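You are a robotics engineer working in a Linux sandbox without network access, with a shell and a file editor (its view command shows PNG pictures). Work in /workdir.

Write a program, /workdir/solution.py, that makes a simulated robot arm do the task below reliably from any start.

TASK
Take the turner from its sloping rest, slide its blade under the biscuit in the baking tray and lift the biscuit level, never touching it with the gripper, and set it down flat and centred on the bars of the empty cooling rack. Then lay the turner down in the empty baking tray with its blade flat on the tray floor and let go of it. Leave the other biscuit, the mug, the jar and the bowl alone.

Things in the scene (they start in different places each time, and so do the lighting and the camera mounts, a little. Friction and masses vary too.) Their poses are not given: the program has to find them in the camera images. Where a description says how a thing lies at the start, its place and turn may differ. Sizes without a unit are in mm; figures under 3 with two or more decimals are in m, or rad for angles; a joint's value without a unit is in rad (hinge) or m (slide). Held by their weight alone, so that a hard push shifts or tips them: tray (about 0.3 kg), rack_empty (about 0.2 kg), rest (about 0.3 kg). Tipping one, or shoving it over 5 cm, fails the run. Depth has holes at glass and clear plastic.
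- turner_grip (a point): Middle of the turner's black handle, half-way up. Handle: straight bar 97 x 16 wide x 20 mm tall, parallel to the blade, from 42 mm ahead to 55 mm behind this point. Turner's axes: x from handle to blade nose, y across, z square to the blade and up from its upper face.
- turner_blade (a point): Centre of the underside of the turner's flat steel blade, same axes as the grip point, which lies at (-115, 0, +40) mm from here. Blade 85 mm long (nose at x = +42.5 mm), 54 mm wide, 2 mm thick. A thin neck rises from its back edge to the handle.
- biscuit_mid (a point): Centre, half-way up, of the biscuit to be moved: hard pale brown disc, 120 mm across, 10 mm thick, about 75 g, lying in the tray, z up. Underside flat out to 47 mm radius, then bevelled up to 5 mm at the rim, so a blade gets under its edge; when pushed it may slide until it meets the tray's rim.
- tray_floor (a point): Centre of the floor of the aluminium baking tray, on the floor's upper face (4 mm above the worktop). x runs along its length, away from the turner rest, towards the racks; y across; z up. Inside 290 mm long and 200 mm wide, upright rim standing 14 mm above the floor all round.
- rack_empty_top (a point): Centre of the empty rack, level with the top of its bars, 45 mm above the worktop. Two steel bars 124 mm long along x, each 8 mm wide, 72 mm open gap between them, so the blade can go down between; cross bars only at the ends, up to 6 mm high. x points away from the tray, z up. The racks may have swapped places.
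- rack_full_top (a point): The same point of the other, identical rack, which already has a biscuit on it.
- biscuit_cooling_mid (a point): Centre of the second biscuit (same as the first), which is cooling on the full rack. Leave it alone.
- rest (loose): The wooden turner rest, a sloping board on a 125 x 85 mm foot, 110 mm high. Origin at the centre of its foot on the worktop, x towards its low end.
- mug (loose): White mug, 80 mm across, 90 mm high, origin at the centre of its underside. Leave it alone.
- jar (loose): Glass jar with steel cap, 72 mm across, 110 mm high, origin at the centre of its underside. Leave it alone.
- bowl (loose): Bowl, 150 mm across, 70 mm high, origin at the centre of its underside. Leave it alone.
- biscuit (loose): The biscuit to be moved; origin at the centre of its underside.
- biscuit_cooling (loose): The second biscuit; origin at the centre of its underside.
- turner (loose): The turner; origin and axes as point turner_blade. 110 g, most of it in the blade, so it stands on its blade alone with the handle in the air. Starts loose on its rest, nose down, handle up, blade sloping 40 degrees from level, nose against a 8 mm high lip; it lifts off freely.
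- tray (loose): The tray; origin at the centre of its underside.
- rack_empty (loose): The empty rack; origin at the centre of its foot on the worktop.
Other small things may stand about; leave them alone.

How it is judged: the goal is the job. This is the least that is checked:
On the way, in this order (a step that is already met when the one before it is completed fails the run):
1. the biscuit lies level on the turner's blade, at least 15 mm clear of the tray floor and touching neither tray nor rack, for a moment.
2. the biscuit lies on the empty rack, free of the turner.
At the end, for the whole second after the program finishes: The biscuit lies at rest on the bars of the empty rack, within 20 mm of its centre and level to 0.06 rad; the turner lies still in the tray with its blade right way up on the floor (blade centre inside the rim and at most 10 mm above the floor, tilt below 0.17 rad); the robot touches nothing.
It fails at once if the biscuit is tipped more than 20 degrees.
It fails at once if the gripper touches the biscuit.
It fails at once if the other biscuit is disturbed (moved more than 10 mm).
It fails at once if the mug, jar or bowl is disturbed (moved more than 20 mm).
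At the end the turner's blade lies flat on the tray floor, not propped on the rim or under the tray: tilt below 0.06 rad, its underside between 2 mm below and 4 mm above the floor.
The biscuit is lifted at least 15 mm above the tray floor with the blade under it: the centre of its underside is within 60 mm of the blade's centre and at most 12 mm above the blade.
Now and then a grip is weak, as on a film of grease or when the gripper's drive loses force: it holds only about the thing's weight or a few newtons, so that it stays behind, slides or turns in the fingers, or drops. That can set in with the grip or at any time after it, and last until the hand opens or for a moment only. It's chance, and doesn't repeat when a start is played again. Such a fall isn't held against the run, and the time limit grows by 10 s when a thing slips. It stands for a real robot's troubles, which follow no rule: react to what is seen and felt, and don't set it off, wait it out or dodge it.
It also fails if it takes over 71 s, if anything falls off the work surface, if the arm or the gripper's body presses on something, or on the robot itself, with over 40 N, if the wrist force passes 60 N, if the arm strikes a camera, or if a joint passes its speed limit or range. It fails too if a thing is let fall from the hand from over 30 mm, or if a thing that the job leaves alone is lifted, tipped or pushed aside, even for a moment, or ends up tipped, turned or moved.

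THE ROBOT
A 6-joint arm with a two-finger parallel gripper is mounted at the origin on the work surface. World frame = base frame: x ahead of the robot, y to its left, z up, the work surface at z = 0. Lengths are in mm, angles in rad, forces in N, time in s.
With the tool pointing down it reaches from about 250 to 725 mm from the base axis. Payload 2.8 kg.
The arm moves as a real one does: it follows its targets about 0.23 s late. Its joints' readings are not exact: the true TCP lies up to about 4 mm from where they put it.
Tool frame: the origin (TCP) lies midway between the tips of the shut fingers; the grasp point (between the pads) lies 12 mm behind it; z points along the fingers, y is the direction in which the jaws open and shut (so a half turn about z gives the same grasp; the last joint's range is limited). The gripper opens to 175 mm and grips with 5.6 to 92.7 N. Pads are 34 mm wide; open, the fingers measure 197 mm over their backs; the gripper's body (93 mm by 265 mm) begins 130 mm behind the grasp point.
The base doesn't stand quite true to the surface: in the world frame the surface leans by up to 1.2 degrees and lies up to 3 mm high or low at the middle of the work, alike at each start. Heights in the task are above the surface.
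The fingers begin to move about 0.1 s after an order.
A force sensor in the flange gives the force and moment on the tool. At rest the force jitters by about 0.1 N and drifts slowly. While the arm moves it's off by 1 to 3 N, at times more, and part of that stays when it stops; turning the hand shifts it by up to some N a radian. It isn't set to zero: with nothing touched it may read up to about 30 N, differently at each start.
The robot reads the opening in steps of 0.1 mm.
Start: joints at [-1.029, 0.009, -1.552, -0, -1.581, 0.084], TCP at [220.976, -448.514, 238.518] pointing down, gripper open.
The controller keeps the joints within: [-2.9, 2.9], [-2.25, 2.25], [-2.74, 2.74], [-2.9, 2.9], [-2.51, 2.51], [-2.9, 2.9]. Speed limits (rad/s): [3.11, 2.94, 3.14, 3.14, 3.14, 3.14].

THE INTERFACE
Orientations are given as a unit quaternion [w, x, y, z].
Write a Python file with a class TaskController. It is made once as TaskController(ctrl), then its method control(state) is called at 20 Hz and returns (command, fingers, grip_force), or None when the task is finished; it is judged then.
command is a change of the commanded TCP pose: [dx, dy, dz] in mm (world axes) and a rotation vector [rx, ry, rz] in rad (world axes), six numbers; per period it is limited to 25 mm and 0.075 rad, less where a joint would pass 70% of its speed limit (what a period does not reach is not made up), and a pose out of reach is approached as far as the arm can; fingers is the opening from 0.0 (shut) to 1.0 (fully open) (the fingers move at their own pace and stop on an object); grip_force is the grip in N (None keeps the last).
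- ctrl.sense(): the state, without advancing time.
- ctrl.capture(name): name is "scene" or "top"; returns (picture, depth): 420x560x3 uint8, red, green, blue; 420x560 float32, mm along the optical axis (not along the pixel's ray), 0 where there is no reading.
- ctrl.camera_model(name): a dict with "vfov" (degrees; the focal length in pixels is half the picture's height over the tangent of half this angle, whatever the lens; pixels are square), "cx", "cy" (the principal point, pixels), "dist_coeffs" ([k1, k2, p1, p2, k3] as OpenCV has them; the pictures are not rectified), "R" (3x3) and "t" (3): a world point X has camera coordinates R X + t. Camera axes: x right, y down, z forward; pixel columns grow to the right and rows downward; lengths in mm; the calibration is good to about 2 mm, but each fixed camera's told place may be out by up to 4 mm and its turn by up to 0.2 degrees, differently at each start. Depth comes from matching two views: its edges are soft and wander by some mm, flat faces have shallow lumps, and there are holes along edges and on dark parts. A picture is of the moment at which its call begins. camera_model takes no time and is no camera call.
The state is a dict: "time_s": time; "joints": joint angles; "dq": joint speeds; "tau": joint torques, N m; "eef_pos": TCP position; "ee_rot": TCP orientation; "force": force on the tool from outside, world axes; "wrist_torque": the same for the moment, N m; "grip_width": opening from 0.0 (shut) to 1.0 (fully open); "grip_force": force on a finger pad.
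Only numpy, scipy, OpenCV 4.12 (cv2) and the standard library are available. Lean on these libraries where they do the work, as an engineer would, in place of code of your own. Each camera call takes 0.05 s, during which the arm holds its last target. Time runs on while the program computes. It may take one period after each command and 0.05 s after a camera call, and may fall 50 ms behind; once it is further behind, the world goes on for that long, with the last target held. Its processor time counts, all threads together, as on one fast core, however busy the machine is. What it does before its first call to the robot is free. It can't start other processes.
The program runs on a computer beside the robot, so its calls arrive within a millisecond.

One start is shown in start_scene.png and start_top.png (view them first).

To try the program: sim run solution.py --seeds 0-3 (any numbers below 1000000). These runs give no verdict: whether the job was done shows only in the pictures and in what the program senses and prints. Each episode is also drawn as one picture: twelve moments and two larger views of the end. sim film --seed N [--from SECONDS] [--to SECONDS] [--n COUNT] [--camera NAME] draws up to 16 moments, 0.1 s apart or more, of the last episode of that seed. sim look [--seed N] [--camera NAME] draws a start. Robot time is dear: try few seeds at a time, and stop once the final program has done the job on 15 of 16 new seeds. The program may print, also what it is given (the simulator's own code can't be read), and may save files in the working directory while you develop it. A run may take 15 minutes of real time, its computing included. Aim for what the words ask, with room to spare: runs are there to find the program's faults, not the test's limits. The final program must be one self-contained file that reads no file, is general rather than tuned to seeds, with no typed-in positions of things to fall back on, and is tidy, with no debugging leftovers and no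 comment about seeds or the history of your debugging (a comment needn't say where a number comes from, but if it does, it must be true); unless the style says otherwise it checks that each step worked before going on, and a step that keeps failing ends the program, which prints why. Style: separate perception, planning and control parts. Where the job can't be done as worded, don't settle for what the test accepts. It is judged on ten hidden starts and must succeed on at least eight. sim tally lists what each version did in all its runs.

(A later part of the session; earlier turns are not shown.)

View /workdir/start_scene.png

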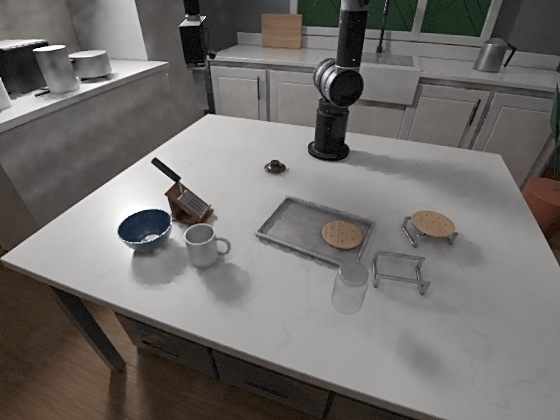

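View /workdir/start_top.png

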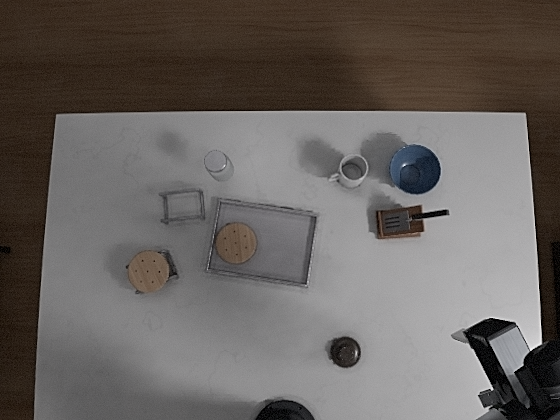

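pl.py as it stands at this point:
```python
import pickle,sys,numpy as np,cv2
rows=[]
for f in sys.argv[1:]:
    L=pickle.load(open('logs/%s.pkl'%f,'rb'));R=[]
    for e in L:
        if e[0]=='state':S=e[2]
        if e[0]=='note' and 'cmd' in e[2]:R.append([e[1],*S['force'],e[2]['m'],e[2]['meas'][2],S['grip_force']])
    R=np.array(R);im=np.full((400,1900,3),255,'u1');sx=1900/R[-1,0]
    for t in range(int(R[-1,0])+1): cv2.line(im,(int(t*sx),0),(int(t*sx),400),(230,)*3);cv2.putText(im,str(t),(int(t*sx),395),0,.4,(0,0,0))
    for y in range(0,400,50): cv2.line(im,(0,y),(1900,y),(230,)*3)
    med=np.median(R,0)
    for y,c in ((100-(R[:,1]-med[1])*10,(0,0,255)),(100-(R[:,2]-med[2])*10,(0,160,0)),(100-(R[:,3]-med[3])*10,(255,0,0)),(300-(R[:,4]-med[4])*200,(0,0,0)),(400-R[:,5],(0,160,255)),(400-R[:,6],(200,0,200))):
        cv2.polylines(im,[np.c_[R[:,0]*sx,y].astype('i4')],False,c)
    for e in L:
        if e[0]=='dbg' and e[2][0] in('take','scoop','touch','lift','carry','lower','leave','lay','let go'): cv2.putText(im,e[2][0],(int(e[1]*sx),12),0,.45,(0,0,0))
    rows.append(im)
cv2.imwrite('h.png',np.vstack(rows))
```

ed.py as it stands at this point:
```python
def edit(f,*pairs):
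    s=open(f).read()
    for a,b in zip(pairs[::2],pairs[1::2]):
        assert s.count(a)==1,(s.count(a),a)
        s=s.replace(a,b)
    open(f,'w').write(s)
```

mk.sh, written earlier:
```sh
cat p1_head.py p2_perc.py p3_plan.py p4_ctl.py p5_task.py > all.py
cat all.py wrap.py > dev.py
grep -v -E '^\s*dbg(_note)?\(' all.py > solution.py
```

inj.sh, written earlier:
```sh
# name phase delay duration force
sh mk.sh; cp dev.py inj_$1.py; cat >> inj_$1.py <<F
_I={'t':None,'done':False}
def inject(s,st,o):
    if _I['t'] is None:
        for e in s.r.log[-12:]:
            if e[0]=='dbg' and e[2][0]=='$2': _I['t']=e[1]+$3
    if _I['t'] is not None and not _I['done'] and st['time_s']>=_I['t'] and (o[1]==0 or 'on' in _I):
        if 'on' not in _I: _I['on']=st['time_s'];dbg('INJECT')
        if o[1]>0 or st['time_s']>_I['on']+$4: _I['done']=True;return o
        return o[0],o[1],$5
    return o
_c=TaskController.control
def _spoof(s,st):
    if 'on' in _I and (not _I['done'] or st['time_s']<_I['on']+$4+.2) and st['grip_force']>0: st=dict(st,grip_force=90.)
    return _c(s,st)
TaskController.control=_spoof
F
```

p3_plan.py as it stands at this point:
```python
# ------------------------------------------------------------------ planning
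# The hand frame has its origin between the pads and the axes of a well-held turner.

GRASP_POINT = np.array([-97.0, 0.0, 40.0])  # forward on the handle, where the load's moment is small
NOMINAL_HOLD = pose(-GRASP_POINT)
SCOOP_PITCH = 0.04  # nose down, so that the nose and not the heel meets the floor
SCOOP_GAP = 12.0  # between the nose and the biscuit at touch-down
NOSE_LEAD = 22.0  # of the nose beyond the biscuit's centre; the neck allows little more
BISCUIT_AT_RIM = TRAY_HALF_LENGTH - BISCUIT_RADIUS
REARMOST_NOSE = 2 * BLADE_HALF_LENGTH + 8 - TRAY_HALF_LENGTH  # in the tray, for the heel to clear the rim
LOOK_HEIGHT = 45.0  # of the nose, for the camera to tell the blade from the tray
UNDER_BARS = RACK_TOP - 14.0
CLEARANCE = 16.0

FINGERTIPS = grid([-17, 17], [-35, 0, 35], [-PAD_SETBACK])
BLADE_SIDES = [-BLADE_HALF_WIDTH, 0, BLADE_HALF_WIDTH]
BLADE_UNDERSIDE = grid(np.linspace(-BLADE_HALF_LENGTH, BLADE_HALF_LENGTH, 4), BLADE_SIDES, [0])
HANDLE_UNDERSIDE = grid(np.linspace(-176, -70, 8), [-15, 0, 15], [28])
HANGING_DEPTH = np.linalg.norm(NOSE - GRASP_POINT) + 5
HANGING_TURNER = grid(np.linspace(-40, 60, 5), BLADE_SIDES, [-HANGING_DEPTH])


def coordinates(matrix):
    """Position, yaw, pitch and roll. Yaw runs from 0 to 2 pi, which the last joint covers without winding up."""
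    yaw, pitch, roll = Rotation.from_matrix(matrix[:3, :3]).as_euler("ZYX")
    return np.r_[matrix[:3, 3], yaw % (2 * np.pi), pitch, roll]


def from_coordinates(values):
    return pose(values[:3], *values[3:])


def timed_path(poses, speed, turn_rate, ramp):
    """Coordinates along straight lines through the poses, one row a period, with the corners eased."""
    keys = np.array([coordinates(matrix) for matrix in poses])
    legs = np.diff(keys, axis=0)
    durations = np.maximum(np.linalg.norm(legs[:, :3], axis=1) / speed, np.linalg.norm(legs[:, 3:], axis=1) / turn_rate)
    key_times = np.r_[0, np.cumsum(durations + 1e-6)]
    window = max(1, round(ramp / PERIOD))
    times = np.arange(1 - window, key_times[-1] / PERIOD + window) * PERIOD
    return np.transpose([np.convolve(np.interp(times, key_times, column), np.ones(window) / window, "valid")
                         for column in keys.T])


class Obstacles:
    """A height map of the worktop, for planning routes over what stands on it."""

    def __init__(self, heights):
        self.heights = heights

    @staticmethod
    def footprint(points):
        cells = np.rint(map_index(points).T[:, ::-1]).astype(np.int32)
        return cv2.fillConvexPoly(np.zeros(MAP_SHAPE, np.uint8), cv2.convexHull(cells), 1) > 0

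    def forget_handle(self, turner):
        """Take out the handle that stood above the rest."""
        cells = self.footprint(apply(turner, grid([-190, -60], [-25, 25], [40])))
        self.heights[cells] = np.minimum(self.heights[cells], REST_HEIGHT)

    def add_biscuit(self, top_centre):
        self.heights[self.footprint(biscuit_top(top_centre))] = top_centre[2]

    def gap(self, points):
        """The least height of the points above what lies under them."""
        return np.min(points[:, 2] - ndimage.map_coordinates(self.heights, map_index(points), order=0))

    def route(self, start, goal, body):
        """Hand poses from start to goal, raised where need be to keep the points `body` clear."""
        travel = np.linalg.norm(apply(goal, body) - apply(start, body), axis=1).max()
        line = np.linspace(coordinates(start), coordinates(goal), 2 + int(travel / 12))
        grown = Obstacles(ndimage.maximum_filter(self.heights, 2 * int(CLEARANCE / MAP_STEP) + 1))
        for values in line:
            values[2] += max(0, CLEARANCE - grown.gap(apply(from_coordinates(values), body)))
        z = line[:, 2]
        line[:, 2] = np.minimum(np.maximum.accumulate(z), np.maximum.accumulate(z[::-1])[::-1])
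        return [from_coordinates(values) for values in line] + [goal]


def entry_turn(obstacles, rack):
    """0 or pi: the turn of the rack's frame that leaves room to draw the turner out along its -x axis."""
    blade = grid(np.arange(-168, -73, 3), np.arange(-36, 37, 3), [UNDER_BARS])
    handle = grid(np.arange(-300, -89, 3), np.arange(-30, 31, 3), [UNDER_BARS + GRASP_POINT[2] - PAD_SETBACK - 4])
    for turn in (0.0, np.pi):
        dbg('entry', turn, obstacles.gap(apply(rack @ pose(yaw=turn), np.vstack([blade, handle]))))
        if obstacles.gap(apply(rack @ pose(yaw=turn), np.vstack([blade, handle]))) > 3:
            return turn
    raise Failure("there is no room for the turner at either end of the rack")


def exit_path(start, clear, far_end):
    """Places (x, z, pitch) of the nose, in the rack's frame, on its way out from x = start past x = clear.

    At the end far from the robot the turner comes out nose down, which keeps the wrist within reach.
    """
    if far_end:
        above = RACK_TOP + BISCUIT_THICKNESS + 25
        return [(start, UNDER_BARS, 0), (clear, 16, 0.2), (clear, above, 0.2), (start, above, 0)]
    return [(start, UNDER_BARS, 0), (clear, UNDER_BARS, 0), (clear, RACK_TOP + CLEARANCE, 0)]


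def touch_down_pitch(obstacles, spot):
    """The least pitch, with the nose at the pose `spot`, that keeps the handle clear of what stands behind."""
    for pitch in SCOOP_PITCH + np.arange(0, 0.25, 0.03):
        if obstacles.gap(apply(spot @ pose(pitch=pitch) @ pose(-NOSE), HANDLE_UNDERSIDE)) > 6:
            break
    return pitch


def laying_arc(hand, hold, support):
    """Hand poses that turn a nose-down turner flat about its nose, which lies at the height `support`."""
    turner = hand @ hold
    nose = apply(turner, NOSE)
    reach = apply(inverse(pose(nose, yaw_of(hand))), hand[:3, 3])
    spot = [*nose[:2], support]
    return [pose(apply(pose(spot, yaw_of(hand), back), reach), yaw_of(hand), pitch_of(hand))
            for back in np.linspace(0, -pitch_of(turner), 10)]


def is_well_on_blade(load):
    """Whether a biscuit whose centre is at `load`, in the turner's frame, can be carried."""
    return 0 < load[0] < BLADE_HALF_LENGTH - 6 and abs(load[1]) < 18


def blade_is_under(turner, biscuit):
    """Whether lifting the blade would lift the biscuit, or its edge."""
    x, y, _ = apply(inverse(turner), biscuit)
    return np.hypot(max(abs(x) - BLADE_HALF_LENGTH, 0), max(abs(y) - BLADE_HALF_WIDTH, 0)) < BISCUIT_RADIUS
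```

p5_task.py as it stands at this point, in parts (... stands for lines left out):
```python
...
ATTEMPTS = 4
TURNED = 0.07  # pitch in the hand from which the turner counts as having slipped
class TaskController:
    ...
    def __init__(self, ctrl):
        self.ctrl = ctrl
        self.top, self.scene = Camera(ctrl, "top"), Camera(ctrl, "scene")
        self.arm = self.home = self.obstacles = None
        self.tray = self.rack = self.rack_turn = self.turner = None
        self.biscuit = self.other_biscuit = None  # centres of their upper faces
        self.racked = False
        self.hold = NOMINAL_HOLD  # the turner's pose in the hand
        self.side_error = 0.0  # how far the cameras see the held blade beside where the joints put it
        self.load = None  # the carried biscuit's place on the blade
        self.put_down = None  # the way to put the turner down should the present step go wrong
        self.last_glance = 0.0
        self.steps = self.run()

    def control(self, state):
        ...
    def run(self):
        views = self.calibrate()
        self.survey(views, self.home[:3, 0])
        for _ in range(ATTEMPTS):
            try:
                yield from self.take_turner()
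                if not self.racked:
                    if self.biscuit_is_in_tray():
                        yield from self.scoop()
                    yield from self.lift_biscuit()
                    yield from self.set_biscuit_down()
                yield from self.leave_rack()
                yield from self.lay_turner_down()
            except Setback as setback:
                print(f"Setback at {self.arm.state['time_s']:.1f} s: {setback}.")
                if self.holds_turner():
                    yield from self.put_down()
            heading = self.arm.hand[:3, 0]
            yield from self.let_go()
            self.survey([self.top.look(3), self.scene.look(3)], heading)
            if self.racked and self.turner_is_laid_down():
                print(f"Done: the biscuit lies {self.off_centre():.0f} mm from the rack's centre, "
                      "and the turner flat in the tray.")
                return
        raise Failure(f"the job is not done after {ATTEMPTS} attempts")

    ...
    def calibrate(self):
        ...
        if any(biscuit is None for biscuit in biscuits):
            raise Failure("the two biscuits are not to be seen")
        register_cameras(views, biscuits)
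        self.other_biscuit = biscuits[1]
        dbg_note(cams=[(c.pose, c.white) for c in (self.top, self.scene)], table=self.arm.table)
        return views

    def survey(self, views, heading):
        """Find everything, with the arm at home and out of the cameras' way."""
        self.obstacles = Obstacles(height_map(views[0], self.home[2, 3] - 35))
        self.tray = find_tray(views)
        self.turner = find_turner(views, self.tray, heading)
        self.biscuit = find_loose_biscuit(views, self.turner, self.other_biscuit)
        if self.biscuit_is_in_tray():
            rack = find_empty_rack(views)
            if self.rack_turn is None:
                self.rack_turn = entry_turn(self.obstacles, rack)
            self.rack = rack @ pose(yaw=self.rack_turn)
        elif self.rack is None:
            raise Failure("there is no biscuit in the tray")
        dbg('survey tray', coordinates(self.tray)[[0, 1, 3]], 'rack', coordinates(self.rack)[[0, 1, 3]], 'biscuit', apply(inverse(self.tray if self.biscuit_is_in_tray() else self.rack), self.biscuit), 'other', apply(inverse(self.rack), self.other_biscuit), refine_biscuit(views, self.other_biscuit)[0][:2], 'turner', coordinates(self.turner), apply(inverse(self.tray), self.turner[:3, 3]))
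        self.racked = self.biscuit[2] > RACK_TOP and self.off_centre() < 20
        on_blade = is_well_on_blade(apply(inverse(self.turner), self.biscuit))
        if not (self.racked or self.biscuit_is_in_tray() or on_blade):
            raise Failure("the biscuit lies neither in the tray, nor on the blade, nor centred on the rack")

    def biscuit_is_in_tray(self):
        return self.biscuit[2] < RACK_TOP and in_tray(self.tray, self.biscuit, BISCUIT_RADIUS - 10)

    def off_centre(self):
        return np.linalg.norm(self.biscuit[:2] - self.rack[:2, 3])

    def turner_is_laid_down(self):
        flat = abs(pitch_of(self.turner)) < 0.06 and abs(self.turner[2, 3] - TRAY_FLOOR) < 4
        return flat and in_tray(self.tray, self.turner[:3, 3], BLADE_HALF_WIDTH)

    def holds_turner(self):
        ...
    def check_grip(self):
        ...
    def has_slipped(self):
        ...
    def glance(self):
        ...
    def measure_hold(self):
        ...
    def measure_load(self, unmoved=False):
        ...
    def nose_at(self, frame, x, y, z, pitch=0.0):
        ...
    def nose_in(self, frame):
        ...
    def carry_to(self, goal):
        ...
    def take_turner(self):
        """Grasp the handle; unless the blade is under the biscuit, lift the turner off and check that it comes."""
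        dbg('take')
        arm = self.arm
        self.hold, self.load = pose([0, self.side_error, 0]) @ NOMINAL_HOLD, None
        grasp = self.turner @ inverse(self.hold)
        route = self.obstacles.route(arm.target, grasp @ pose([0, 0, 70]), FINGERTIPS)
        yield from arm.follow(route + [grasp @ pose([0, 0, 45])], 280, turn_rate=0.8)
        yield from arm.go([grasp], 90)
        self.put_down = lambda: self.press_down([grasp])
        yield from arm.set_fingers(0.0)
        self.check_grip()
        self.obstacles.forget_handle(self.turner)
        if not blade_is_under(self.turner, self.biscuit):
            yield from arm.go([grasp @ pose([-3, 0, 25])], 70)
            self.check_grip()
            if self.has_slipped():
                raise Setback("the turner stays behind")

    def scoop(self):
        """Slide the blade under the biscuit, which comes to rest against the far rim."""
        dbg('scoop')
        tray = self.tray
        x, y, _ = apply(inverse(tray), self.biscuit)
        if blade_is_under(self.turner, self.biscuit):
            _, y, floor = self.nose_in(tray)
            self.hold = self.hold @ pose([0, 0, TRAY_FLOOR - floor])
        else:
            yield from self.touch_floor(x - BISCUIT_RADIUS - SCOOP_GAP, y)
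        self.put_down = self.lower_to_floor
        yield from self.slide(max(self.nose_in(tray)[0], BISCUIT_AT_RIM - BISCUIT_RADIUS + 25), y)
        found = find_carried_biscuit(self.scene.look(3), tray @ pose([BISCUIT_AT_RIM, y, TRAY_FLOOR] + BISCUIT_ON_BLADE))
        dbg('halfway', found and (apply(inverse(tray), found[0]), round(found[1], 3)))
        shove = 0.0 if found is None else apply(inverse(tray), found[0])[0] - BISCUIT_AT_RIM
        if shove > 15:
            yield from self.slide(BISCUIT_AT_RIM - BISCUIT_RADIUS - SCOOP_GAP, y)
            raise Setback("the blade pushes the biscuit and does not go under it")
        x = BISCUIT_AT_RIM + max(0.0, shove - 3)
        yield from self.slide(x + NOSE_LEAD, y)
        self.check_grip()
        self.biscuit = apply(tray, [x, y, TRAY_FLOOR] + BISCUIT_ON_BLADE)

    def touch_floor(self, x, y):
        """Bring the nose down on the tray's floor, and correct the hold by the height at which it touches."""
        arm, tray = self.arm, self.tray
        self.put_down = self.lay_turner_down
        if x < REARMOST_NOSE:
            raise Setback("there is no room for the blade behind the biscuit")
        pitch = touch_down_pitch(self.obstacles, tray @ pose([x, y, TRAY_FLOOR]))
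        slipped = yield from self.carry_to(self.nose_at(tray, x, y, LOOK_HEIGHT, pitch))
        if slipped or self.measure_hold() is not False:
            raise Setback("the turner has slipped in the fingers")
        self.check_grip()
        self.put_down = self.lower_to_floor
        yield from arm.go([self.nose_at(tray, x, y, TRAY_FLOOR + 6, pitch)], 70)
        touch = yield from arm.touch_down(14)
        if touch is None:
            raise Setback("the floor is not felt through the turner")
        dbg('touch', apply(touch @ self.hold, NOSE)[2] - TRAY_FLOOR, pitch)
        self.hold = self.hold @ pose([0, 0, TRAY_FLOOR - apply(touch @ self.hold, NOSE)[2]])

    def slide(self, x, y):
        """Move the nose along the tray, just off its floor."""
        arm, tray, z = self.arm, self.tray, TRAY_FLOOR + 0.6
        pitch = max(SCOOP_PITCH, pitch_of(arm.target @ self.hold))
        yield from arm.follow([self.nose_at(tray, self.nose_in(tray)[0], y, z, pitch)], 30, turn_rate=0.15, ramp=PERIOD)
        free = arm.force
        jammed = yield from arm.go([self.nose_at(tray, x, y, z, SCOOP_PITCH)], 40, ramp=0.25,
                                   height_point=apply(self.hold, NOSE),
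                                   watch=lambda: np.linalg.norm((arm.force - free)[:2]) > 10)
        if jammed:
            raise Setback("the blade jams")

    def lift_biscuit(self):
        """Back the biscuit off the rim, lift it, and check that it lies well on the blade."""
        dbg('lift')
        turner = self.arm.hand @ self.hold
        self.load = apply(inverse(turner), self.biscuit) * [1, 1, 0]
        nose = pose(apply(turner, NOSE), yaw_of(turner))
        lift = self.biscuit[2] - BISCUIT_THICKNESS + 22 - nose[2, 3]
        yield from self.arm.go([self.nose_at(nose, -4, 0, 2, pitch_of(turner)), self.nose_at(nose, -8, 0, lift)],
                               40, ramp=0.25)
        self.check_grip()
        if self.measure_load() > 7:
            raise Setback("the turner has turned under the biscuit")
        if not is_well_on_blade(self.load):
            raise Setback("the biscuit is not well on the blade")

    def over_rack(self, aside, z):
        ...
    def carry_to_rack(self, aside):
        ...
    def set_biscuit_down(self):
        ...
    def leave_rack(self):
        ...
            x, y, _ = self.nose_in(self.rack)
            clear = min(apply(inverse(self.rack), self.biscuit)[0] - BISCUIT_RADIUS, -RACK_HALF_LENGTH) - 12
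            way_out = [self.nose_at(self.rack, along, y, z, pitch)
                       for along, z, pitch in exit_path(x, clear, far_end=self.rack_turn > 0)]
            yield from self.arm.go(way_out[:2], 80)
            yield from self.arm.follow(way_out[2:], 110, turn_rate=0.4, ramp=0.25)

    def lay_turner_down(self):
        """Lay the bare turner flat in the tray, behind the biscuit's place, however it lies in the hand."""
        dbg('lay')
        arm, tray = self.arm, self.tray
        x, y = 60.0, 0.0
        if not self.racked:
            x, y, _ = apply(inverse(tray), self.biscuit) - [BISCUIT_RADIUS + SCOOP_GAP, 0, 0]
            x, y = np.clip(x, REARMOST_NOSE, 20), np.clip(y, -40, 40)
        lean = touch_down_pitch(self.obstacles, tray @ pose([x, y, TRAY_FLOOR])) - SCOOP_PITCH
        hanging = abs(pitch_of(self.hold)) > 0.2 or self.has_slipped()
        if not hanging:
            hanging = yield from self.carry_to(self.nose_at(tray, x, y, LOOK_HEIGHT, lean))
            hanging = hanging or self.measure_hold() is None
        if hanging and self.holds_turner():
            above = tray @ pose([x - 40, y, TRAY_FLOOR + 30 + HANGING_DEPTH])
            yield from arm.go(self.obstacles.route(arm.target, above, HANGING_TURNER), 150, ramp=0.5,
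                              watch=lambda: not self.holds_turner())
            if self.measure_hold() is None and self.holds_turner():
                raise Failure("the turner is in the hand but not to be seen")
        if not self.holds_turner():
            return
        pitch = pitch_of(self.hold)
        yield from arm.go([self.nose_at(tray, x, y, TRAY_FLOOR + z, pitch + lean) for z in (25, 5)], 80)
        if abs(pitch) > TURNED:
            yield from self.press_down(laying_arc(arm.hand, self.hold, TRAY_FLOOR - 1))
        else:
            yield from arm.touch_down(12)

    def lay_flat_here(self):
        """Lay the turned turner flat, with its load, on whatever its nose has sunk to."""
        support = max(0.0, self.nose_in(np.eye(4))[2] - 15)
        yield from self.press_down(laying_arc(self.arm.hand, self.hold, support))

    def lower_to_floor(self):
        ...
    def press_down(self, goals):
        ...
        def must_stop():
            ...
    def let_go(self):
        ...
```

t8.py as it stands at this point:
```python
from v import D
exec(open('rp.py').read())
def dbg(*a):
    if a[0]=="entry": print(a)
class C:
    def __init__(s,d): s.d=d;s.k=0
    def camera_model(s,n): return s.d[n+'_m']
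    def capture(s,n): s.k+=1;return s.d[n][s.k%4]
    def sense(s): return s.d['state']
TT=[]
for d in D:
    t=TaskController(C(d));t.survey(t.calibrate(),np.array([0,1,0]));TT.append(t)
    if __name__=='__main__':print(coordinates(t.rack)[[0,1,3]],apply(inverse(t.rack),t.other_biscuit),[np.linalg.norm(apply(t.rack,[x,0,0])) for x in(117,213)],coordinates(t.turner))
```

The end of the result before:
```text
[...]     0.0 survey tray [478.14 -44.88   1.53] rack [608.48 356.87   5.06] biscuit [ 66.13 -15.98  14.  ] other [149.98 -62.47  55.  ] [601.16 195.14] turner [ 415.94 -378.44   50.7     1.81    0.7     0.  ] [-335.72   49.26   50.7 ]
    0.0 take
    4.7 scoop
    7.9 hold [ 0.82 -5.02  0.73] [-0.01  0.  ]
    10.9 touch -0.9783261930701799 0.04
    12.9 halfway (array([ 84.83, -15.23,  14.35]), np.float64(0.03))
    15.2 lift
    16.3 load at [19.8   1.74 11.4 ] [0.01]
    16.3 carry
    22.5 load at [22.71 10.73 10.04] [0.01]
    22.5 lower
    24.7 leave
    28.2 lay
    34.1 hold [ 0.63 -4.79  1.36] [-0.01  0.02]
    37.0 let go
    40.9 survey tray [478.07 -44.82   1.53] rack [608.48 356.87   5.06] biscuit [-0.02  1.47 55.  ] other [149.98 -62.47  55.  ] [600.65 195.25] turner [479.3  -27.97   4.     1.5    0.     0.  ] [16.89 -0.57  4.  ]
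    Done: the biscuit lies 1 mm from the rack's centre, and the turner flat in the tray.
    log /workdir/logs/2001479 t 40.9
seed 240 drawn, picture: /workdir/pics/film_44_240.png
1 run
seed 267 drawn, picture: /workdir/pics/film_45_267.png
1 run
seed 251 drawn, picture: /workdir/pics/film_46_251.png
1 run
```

```bash
cd /workdir; python3 pl.py 1998693 2001025 2001413 2001479
```

View /workdir/h.png

View /workdir/pics/film_44_240.png

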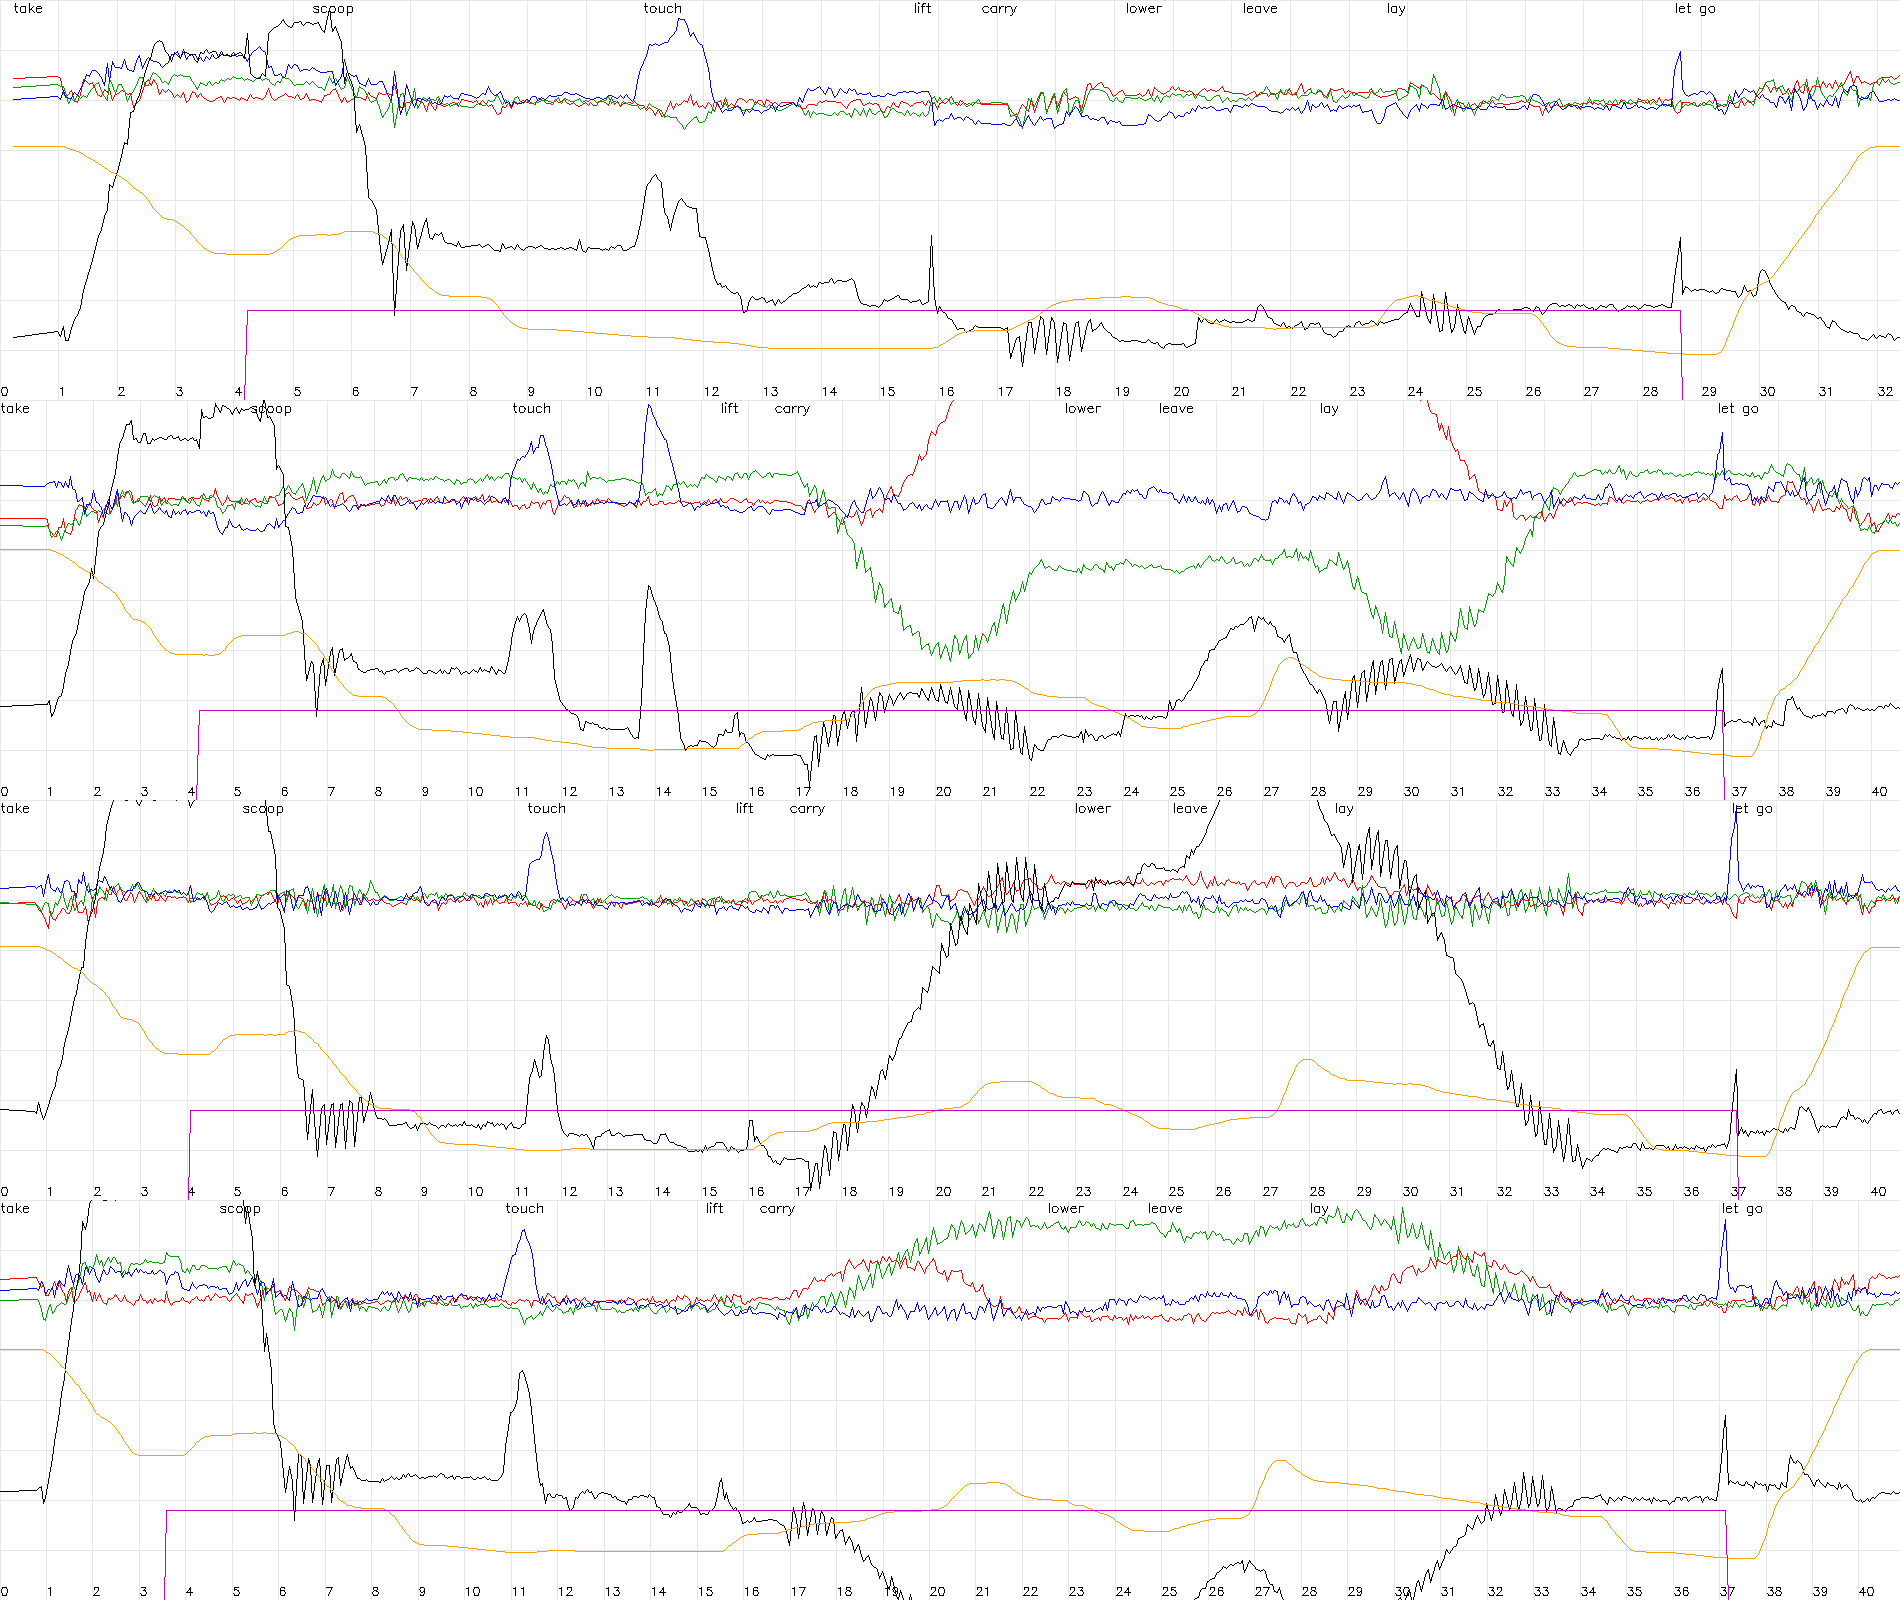

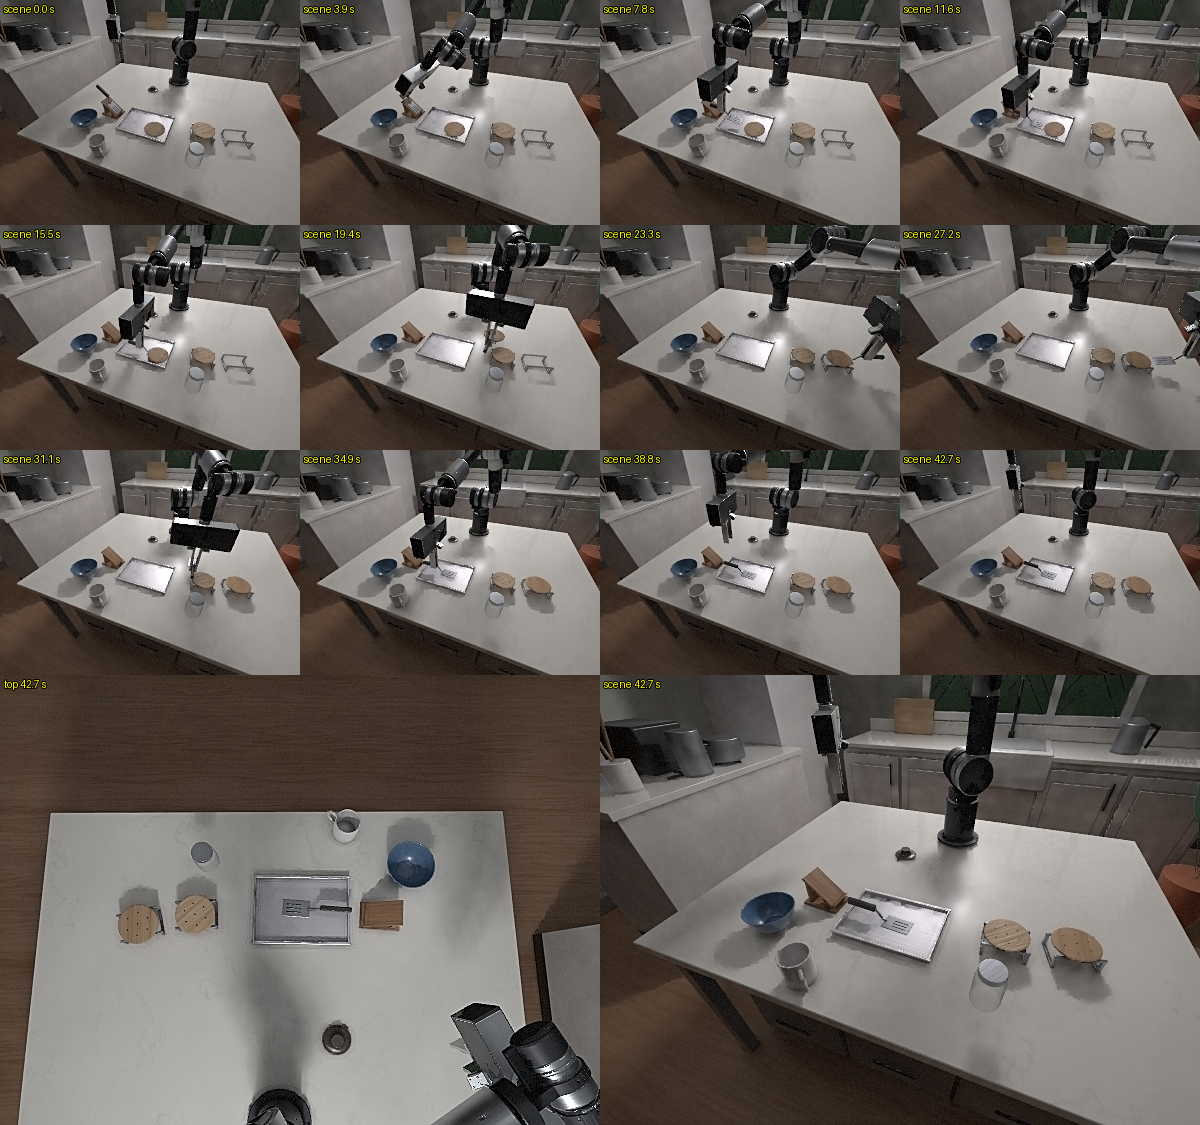

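```bash
cd /workdir; python3 - <<'E'
from ed import edit
s=open('p3_plan.py').read()
a=s.index('def touch_down_pitch');b=s.index('def laying_arc')
s=s[:a]+'''class Lane:
    """A straight run for the nose over the tray's floor. The biscuit starts on the origin of `frame`."""

    start = -BISCUIT_RADIUS - SCOOP_GAP

    def __init__(self, tray, centre, turn, pitch=SCOOP_PITCH):
        self.frame = pose([*centre[:2], TRAY_FLOOR], yaw_of(tray) + turn)
        self.pitch = pitch  # at touch-down; it falls to SCOOP_PITCH by `halfway`
        self.rim = (BISCUIT_AT_RIM - apply(inverse(tray), centre)[0]) / np.cos(turn)  # where the biscuit stops
        self.halfway = self.rim - BISCUIT_RADIUS + 25

    def turner_poses(self):
        return [self.frame @ pose([x, 0, 0], pitch=pitch) @ pose(-NOSE)
                for x, pitch in np.linspace([self.start, self.pitch], [self.halfway, SCOOP_PITCH], 8)]


def choose_lane(obstacles, tray, biscuit):
    """The squarest, flattest lane on which the blade fits in the tray and the handle clears what stands behind."""
    obstacles = obstacles.grown(6)
    options = [(turn, pitch) for turn in (0, 0.07, -0.07, 0.14, -0.14, 0.21, -0.21)
               for pitch in SCOOP_PITCH + np.arange(0, 0.25, 0.03)]
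    for turn, pitch in sorted(options, key=lambda option: 1.5 * abs(option[0]) + option[1]):
        lane = Lane(tray, biscuit, turn, pitch)
        poses = lane.turner_poses()
        if (all(in_tray(tray, point, 6) for point in apply(poses[0], BLADE_UNDERSIDE))
                and min(obstacles.gap(apply(turner, HANDLE_UNDERSIDE)) for turner in poses) > 4):
            dbg('lane', turn, pitch)
            return lane
    raise Failure("there is no room for the turner behind the biscuit")


'''+s[b:]
open('p3_plan.py','w').write(s)
edit('p3_plan.py',"REARMOST_NOSE = 2 * BLADE_HALF_LENGTH + 8 - TRAY_HALF_LENGTH  # in the tray, for the heel to clear the rim\n","",
'grid(np.linspace(-176, -70, 8), [-15, 0, 15], [28])','grid(np.linspace(-172, -72, 9), [-18, -6, 6, 18], [28])',
'''    def forget_handle(self, turner):
        """Take out the handle that stood above the rest."""
        cells = self.footprint(apply(turner, grid([-190, -60], [-25, 25], [40])))
        self.heights[cells] = np.minimum(self.heights[cells], REST_HEIGHT)
''','''    def without_handle(self, turner):
        """The map as it will be once the turner is off its rest."""
        cells = self.footprint(apply(turner, grid([-190, -60], [-25, 25], [40])))
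        return Obstacles(np.where(cells, np.minimum(self.heights, REST_HEIGHT), self.heights))

    def grown(self, margin):
        return Obstacles(ndimage.maximum_filter(self.heights, 2 * int(margin / MAP_STEP) + 1))
''',
'grown = Obstacles(ndimage.maximum_filter(self.heights, 2 * int(CLEARANCE / MAP_STEP) + 1))','grown = self.grown(CLEARANCE)',
'''    blade = grid(np.arange(-168''','''    blade = grid(np.arange(-168''')
s=open('p5_task.py').read()
a=s.index('    def survey');b=s.index('    def biscuit_is_in_tray')
s=s[:a]+'''    def survey(self, views, heading):
        """Find everything, with the arm at home and out of the cameras' way, and plan what depends on it."""
        self.tray = find_tray(views)
        self.turner = find_turner(views, self.tray, heading)
        self.biscuit = find_loose_biscuit(views, self.turner, self.other_biscuit)
        self.with_turner = Obstacles(height_map(views[0], self.home[2, 3] - 35))
        if self.obstacles is None:
            self.obstacles = self.with_turner.without_handle(self.turner)
            self.rack_turn = entry_turn(self.obstacles, find_empty_rack(views))
        if self.biscuit_is_in_tray():
            self.rack = find_empty_rack(views) @ pose(yaw=self.rack_turn)
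            if blade_is_under(self.turner, self.biscuit):
                x = apply(inverse(self.turner), self.biscuit)[0]
                self.lane = Lane(self.tray, apply(self.turner, [x, 0, 0]), yaw_of(self.turner) - yaw_of(self.tray))
            else:
                self.lane = choose_lane(self.obstacles, self.tray, self.biscuit)
        elif self.rack is None:
            raise Failure("there is no biscuit in the tray")
        dbg('survey tray', coordinates(self.tray)[[0, 1, 3]], 'rack', coordinates(self.rack)[[0, 1, 3]], 'biscuit', apply(inverse(self.tray if self.biscuit_is_in_tray() else self.rack), self.biscuit), 'other', apply(inverse(self.rack), self.other_biscuit), refine_biscuit(views, self.other_biscuit)[0][:2], 'turner', coordinates(self.turner), apply(inverse(self.tray), self.turner[:3, 3]))
        self.racked = self.biscuit[2] > RACK_TOP and self.off_centre() < 20
        on_blade = is_well_on_blade(apply(inverse(self.turner), self.biscuit))
        if not (self.racked or self.biscuit_is_in_tray() or on_blade):
            raise Failure("the biscuit lies neither in the tray, nor on the blade, nor centred on the rack")

'''+s[b:]
a=s.index('    def scoop');b=s.index('    def lift_biscuit')
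s=s[:a]+'''    def scoop(self):
        """Slide the blade under the biscuit, which comes to rest against the far rim."""
        dbg('scoop')
        lane = self.lane
        if blade_is_under(self.turner, self.biscuit):
            self.hold = self.hold @ pose([0, 0, -self.nose_in(lane.frame)[2]])
        else:
            yield from self.touch_floor()
        self.put_down = self.lower_to_floor
        yield from self.slide(max(self.nose_in(lane.frame)[0], lane.halfway))
        at_rim = lane.frame @ pose([lane.rim, 0, 0] + BISCUIT_ON_BLADE)
        found = find_carried_biscuit(self.scene.look(3), at_rim)
        shove = 0.0 if found is None else apply(inverse(at_rim), found[0])[0]
        dbg('halfway', found and (apply(inverse(at_rim), found[0]), round(found[1], 3)))
        if shove > 15:
            yield from self.slide(lane.halfway - 20)
            raise Setback("the blade pushes the biscuit and does not go under it")
        shove = max(0.0, shove - 3)
        yield from self.slide(lane.rim + shove + NOSE_LEAD)
        self.check_grip()
        self.biscuit = apply(at_rim, [shove, 0, 0])

    def touch_floor(self):
        """Bring the nose down at the lane's start, and correct the hold by the height at which it touches."""
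        arm, lane = self.arm, self.lane
        self.put_down = self.lay_turner_down
        slipped = yield from self.carry_to(self.nose_at(lane.frame, lane.start, 0, LOOK_HEIGHT, lane.pitch))
        if slipped or self.measure_hold() is not False:
            raise Setback("the turner has slipped in the fingers")
        self.check_grip()
        self.put_down = self.lower_to_floor
        yield from arm.go([self.nose_at(lane.frame, lane.start, 0, 6, lane.pitch)], 70)
        touch = yield from arm.touch_down(14)
        if touch is None:
            raise Setback("the floor is not felt through the turner")
        dbg('touch', round(apply(touch @ self.hold, NOSE)[2] - TRAY_FLOOR, 1))
        self.hold = self.hold @ pose([0, 0, TRAY_FLOOR - apply(touch @ self.hold, NOSE)[2]])

    def slide(self, x):
        """Move the nose along the lane, just off the floor."""
        arm, frame = self.arm, self.lane.frame
        pitch = max(SCOOP_PITCH, pitch_of(arm.target @ self.hold))
        here = self.nose_at(frame, self.nose_in(frame)[0], 0, SKIM_HEIGHT, pitch)
        yield from arm.follow([here], 30, turn_rate=0.15, ramp=PERIOD)
        free = arm.force
        jammed = yield from arm.go([self.nose_at(frame, x, 0, SKIM_HEIGHT, SCOOP_PITCH)], 40, ramp=0.25,
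                                   height_point=apply(self.hold, NOSE),
                                   watch=lambda: np.linalg.norm((arm.force - free)[:2]) > 10)
        if jammed:
            raise Setback("the blade jams")

'''+s[b:]
a=s.index('    def lay_turner_down');b=s.index('    def lay_flat_here')
s=s[:a]+'''    def lay_turner_down(self):
        """Lay the bare turner flat in the tray, however it lies in the hand; at the lane's start if work is left."""
        dbg('lay')
        arm = self.arm
        if self.racked:
            spot, lean = self.tray @ pose([PARKED_NOSE, 0, TRAY_FLOOR]), 0.0
        else:
            spot, lean = self.lane.frame @ pose([self.lane.start, 0, 0]), self.lane.pitch - SCOOP_PITCH
        hanging = abs(pitch_of(self.hold)) > 0.2 or self.has_slipped()
        if not hanging:
            hanging = yield from self.carry_to(self.nose_at(spot, 0, 0, LOOK_HEIGHT, lean))
            hanging = hanging or self.measure_hold() is None
        if hanging and self.holds_turner():
            above = spot @ pose([-40, 0, 30 + HANGING_DEPTH])
            yield from arm.go(self.obstacles.route(arm.target, above, HANGING_TURNER), 150, ramp=0.5,
                              watch=lambda: not self.holds_turner())
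            if self.measure_hold() is None and self.holds_turner():
                raise Failure("the turner is in the hand but not to be seen")
        if not self.holds_turner():
            return
        pitch = pitch_of(self.hold)
        yield from arm.go([self.nose_at(spot, 0, 0, z, pitch + lean) for z in (25, 5)], 80)
        if abs(pitch) > TURNED:
            yield from self.press_down(laying_arc(arm.hand, self.hold, TRAY_FLOOR - 1))
        else:
            yield from arm.touch_down(12)

'''+s[b:]
open('p5_task.py','w').write(s)
edit('p5_task.py','''        self.arm = self.home = self.obstacles = None
        self.tray = self.rack = self.rack_turn = self.turner = None
''','''        self.arm = self.home = None
        self.obstacles = self.with_turner = None  # height maps without and with the loose turner
        self.tray = self.rack = self.turner = None
        self.lane = self.rack_turn = None
''',
'route = self.obstacles.route(arm.target, grasp','route = self.with_turner.route(arm.target, grasp',
'        self.obstacles.forget_handle(self.turner)\n','',
'''        views = self.calibrate()
        self.survey(views, self.home[:3, 0])''','''        views = self.calibrate()
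        self.survey(views, heading=self.home[:3, 0])''')
edit('p3_plan.py','LOOK_HEIGHT = 45.0  # of the nose, for the camera to tell the blade from the tray','''SKIM_HEIGHT = 0.6
LOOK_HEIGHT = 42.0  # of the nose above the floor, for the camera to tell the blade from the tray
PARKED_NOSE = 60.0''')
E
sh mk.sh; sed -i 's/a\[0\]=="entry"/a[0]=="lane"/' t8.py; OMP_NUM_THREADS=1 python3 t8.py | grep -v '^\[' | sort | uniq -c
cat >> wrap.py <<'E'
E
sh inj.sh B scoop 0.8 99 5.6; sh inj.sh C touch 2.6 99 5.6
# drop: fingers part for a moment while the bare turner is low over the tray
sh inj.sh H scoop 3.3 0.25 90; sed -i 's/return o\[0\],o\[1\],90/return o[0],19\/175,90/' inj_H.py
sh inj.sh J take 4.3 0.35 90; sed -i 's/return o\[0\],o\[1\],90/return o[0],17.5\/175,90/' inj_J.py
rm logs/*.cap; (sim run inj_B.py --seeds 110-110 >a1 & sim run inj_C.py --seeds 102-102 >a2 & sim run inj_H.py --seeds 12-12 >a3 & sim run inj_J.py --seeds 13-13 >a4 & wait); cat a1 a2 a3 a4 | grep -v -E " load [0-9]|gap|swing|printed|entry"
```

```text
     16 ('lane', 0, np.float64(0.04))
      1 ('lane', 0, np.float64(0.13))
seed 110: ran (47.63 s, 1.38 s of it while the program computed)
  peaks (forces smoothed over 0.04 s; joint_speed as a share of its limit): {'wrist_N': 8.5, 'joint_speed': 0.42}
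    0.0 cand [ 587.61 -373.43  164.27    1.71    0.7 ] [0.92 1.  ]
    0.0 lane 0 0.16
    0.0 survey tray [596.   -74.97   1.57] rack [636.48 199.55   1.76] biscuit [53.55 25.81 14.  ] other [175.44  31.65  55.  ] [575.23 367.68] turner [ 579.01 -309.79   51.78    1.71    0.7     0.  ] [-234.82   16.99   51.78]
    0.0 take
    5.1 scoop
    5.9 INJECT
    7.6 hold [ 0.13  2.14 -2.78] [0.02 0.01]
    10.7 touch -1.1
    13.0 halfway (array([-0.54,  1.62, -1.55]), np.float64(0.023))
    15.3 lift
    16.4 load at [28.92  1.49 10.48] [-0.01]
    Setback at 16.4 s: the turner has turned under the biscuit.
    18.5 let go
    22.4 cand [ 572.23 -139.69   46.55    1.56   -0.05] [1.   0.82]
    22.4 survey tray [596.   -74.99   1.57] rack [636.8  199.46   1.77] biscuit [84.68 24.69 14.  ] other [175.92  30.07  55.  ] [575.32 367.76] turner [573.31 -18.2    4.     1.56   0.     0.  ] [56.79 22.68  4.  ]
    22.4 take
    26.8 scoop
    27.8 halfway (array([-0.14,  2.62,  0.44]), np.float64(0.024))
    28.9 lift
    30.0 load at [20.1  -0.16 11.28] [-0.02]
    30.0 carry
    32.5 load at [20.51 -5.35 11.51] [-0.02]
    32.5 lower
    34.5 leave
    36.9 lay
    38.9 hold [-2.13  0.94 -1.3 ] [ 0.02 -0.01]
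    41.6 let go
    45.5 cand [ 596.56 -176.97   47.71    1.57   -0.01] [0.98 0.96]
    45.5 survey tray [595.98 -74.99   1.57] rack [636.8  199.46   1.77] biscuit [-0.75  1.17 55.  ] other [175.92  30.07  55.  ] [575.21 367.65] turner [596.62 -55.47   4.     1.57   0.     0.  ] [19.52 -0.64  4.  ]
    Done: the biscuit lies 1 mm from the rack's centre, and the turner flat in the tray.
    log /workdir/logs/2018860 t 45.5
seed 110 drawn, picture: /workdir/pics/film_48_110.png
1 run
seed 102: ran (64.55 s, 1.85 s of it while the program computed)
  peaks (forces smoothed over 0.04 s; joint_speed as a share of its limit): {'wrist_N': 6.19, 'joint_speed': 0.5}
    0.0 cand [ 471.55 -502.47  162.53    1.37    0.59] [0.95 0.78]
    0.0 lane 0 0.04
    0.0 survey tray [528.09 109.84   1.51] rack [576.6  373.83   1.81] biscuit [69.38 -1.39 14.  ] other [ 38.29 184.96  55.  ] [388.14 364.61] turner [ 484.33 -438.27   51.52    1.37    0.7     0.  ] [-549.73   11.82   51.52]
    0.0 take
    5.2 scoop
    9.7 hold [-2.41 -2.53 -0.44] [0.01 0.01]
    12.8 touch -1.0
    14.8 halfway (array([ 0.16, -1.17, -1.08]), np.float64(0.024))
    15.4 INJECT
    17.1 lift
    18.3 load at [32.18 -1.82 11.46] [-0.01]
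    Setback at 18.3 s: the turner has turned under the biscuit.
    20.2 let go
    24.7 cand [527.21  45.84  47.41   1.51  -0.01] [1.   0.84]
    24.7 survey tray [527.87 109.97   1.51] rack [576.02 374.7    1.82] biscuit [85.11 -1.84 14.  ] other [ 38.58 184.34  55.  ] [388.41 364.52] turner [534.24 167.14   4.     1.51   0.     0.  ] [57.44 -2.97  4.  ]
    24.7 take
    29.4 scoop
    30.4 halfway (array([-0.05,  0.46, -0.  ]), np.float64(0.032))
    31.4 lift
    32.5 load at [20.41 -1.75  4.67] [0.04]
    Setback at 32.5 s: the turner has turned under the biscuit.
    34.4 let go
    38.9 cand [529.02  45.66  47.46   1.51  -0.02] [1.   0.88]
    38.9 survey tray [528.09 109.92   1.51] rack [576.55 374.18   1.81] biscuit [80.41 -3.22 14.  ] other [ 37.49 185.08  55.  ] [388.15 364.65] turner [536.29 166.94   4.     1.51   0.     0.  ] [57.4  -4.94  4.  ]
    38.9 take
    43.7 scoop
    44.6 halfway (array([-4.55,  0.84,  0.18]), np.float64(0.036))
    45.6 lift
    46.8 load at [20.29 -0.43 10.97] [0.]
    46.8 carry
    49.2 load at [16.69 -0.41 11.64] [0.03]
    49.2 lower
    51.2 leave
    53.6 lay
    55.6 hold [-2.29 -2.45 -1.39] [0.02 0.02]
    58.5 let go
    62.6 cand [524.21   8.06  46.33   1.52  -0.06] [1.   0.73]
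    62.6 survey tray [528.04 109.63   1.51] rack [576.55 374.18   1.81] biscuit [ 1.49 -1.95 55.  ] other [ 37.49 185.08  55.  ] [388.17 364.61] turner [530.94 129.37   4.     1.52   0.     0.  ] [19.88 -1.75  4.  ]
    Done: the biscuit lies 2 mm from the rack's centre, and the turner flat in the tray.
    log /workdir/logs/2021999 t 62.6
seed 102 drawn, picture: /workdir/pics/film_51_102.png
1 run
seed 12: ran (60.93 s, 1.82 s of it while the program computed)
  peaks (forces smoothed over 0.04 s; joint_speed as a share of its limit): {'wrist_N': 21.93, 'joint_speed': 0.47}
    0.0 cand [ 570.74 -308.55  161.58    1.66    0.71] [0.95 1.  ]
    0.0 lane 0 0.04
    0.0 survey tray [544.98  69.51   1.48] rack [439.06 352.52   1.7 ] biscuit [ 56.11 -17.46  14.  ] other [  45.14 -149.61   55.  ] [582.35 417.48] turner [ 564.74 -242.51   51.59    1.66    0.7     0.  ] [-308.86  -48.55   51.59]
    0.0 take
    4.6 *** WEAK 38.0 15.9
    Setback at 5.5 s: the turner is not between the fingers.
    5.5 let go
    5.5 *** weak ends 0.0 0.4
    9.3 cand [ 574.9  -308.99  162.12    1.65    0.7 ] [0.95 1.  ]
    9.3 lane 0 0.04
    9.3 survey tray [544.97  69.46   1.48] rack [438.71 352.63   1.69] biscuit [ 55.92 -17.53  14.  ] other [  45.67 -149.73   55.  ] [582.32 417.55] turner [ 569.35 -242.8    52.26    1.65    0.7     0.  ] [-308.69  -53.03   52.26]
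    9.3 take
    14.5 scoop
    17.5 hold [-2.53 -4.62 -2.93] [0.04 0.  ]
    17.8 INJECT
    18.2 *** WEAK 0.0 13.4
    19.4 touch 6.7
    21.8 halfway (array([21.44,  7.88, -1.69]), np.float64(-0.036))
    Setback at 23.2 s: the blade pushes the biscuit and does not go under it.
    23.2 let go
    23.2 *** weak ends 7.7 0.4
    27.4 cand [575.87 -60.28  46.05   1.4   -0.02] [1.   0.98]
    27.4 lane 0 0.04
    27.4 survey tray [543.03 119.73   1.51] rack [438.68 352.72   1.69] biscuit [ 55.17 -17.75  14.  ] other [  46.02 -149.62   55.  ] [582.38 417.54] turner [596.04  59.53   4.     1.4    0.     0.  ] [-57.02 -56.41   4.  ]
    27.4 take
    33.1 scoop
    34.4 hold [ 0.21 -3.79 -0.3 ] [ 0. -0.]
    37.5 touch -0.7
    39.9 halfway (array([-1.32, -1.5 ,  0.27]), np.float64(0.02))
    42.1 lift
    43.3 load at [18.3  -5.74 12.23] [-0.01]
    43.3 carry
    45.6 load at [17.91 -4.2  11.77] [-0.]
    45.6 lower
    47.5 leave
    50.0 lay
    51.8 hold [-0.17 -4.82 -0.7 ] [0.01 0.02]
    54.7 let go
    59.0 cand [536.11  14.61  45.86   1.49  -0.01] [1.   0.96]
    59.0 survey tray [543.09 120.14   1.52] rack [438.68 352.72   1.69] biscuit [ 0.64 -3.83 55.  ] other [  46.02 -149.62   55.  ] [582.22 417.39] turner [545.55 135.74   4.     1.49   0.     0.  ] [15.72 -1.59  4.  ]
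    Done: the biscuit lies 4 mm from the rack's centre, and the turner flat in the tray.
    log /workdir/logs/2021720 t 59.0
seed 12 drawn, picture: /workdir/pics/film_50_12.png
1 run
seed 13: ran (44.08 s, 1.63 s of it while the program computed)
  peaks (forces smoothed over 0.04 s; joint_speed as a share of its limit): {'wrist_N': 5.1, 'joint_speed': 0.53}
    0.0 cand [ 526.95 -458.07  163.15    1.63    0.73] [1.   0.94]
    0.0 lane 0 0.04
    0.0 survey tray [620.74  74.86   1.5 ] rack [567.76 372.47   1.78] biscuit [47.78 26.63 14.  ] other [-23.17 129.72  55.  ] [443.42 323.77] turner [ 522.85 -392.6    52.31    1.63    0.7     0.  ] [-473.1    65.36   52.31]
    0.0 take
    4.3 INJECT
    4.5 *** WEAK 0.0 16.9
    4.6 *** weak ends 90.0 17.5
    4.8 *** WEAK 0.0 17.5
    Setback at 5.1 s: the turner is not between the fingers.
    5.1 let go
    5.1 *** weak ends 0.0 0.4
    8.5 cand [ 528.67 -458.72  162.05    1.62    0.73] [1.   0.79]
    8.5 lane 0 0.04
    8.5 survey tray [620.82  74.88   1.5 ] rack [567.63 372.33   1.77] biscuit [47.79 26.64 14.  ] other [-23.57 129.47  55.  ] [443.41 323.76] turner [ 525.26 -393.04   51.4     1.62    0.7     0.  ] [-473.24   64.26   51.4 ]
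    8.5 take
    13.4 scoop
    17.2 hold [ 0.56 -2.48 -0.72] [ 0. -0.]
    20.3 touch -1.1
    22.8 halfway (array([ 0.7 ,  1.65, -1.24]), np.float64(0.009))
    25.1 lift
    26.2 load at [20.32  0.43 11.13] [-0.]
    26.2 carry
    28.7 load at [20.34  1.34 11.66] [0.01]
    28.7 lower
    30.6 leave
    33.1 lay
    35.1 hold [-0.07 -2.53 -0.77] [ 0.01 -0.  ]
    37.8 let go
    41.9 cand [613.76 -29.22  46.67   1.5    0.01] [1.   0.98]
    41.9 survey tray [620.64  74.73   1.5 ] rack [567.63 372.33   1.77] biscuit [ 0.01 -2.   55.  ] other [-23.57 129.47  55.  ] [443.4  323.83] turner [621.86  92.01   4.     1.5    0.     0.  ] [17.32 -0.05  4.  ]
    Done: the biscuit lies 2 mm from the rack's centre, and the turner flat in the tray.
    log /workdir/logs/2018603 t 41.9
seed 13 drawn, picture: /workdir/pics/film_49_13.png
1 run
```

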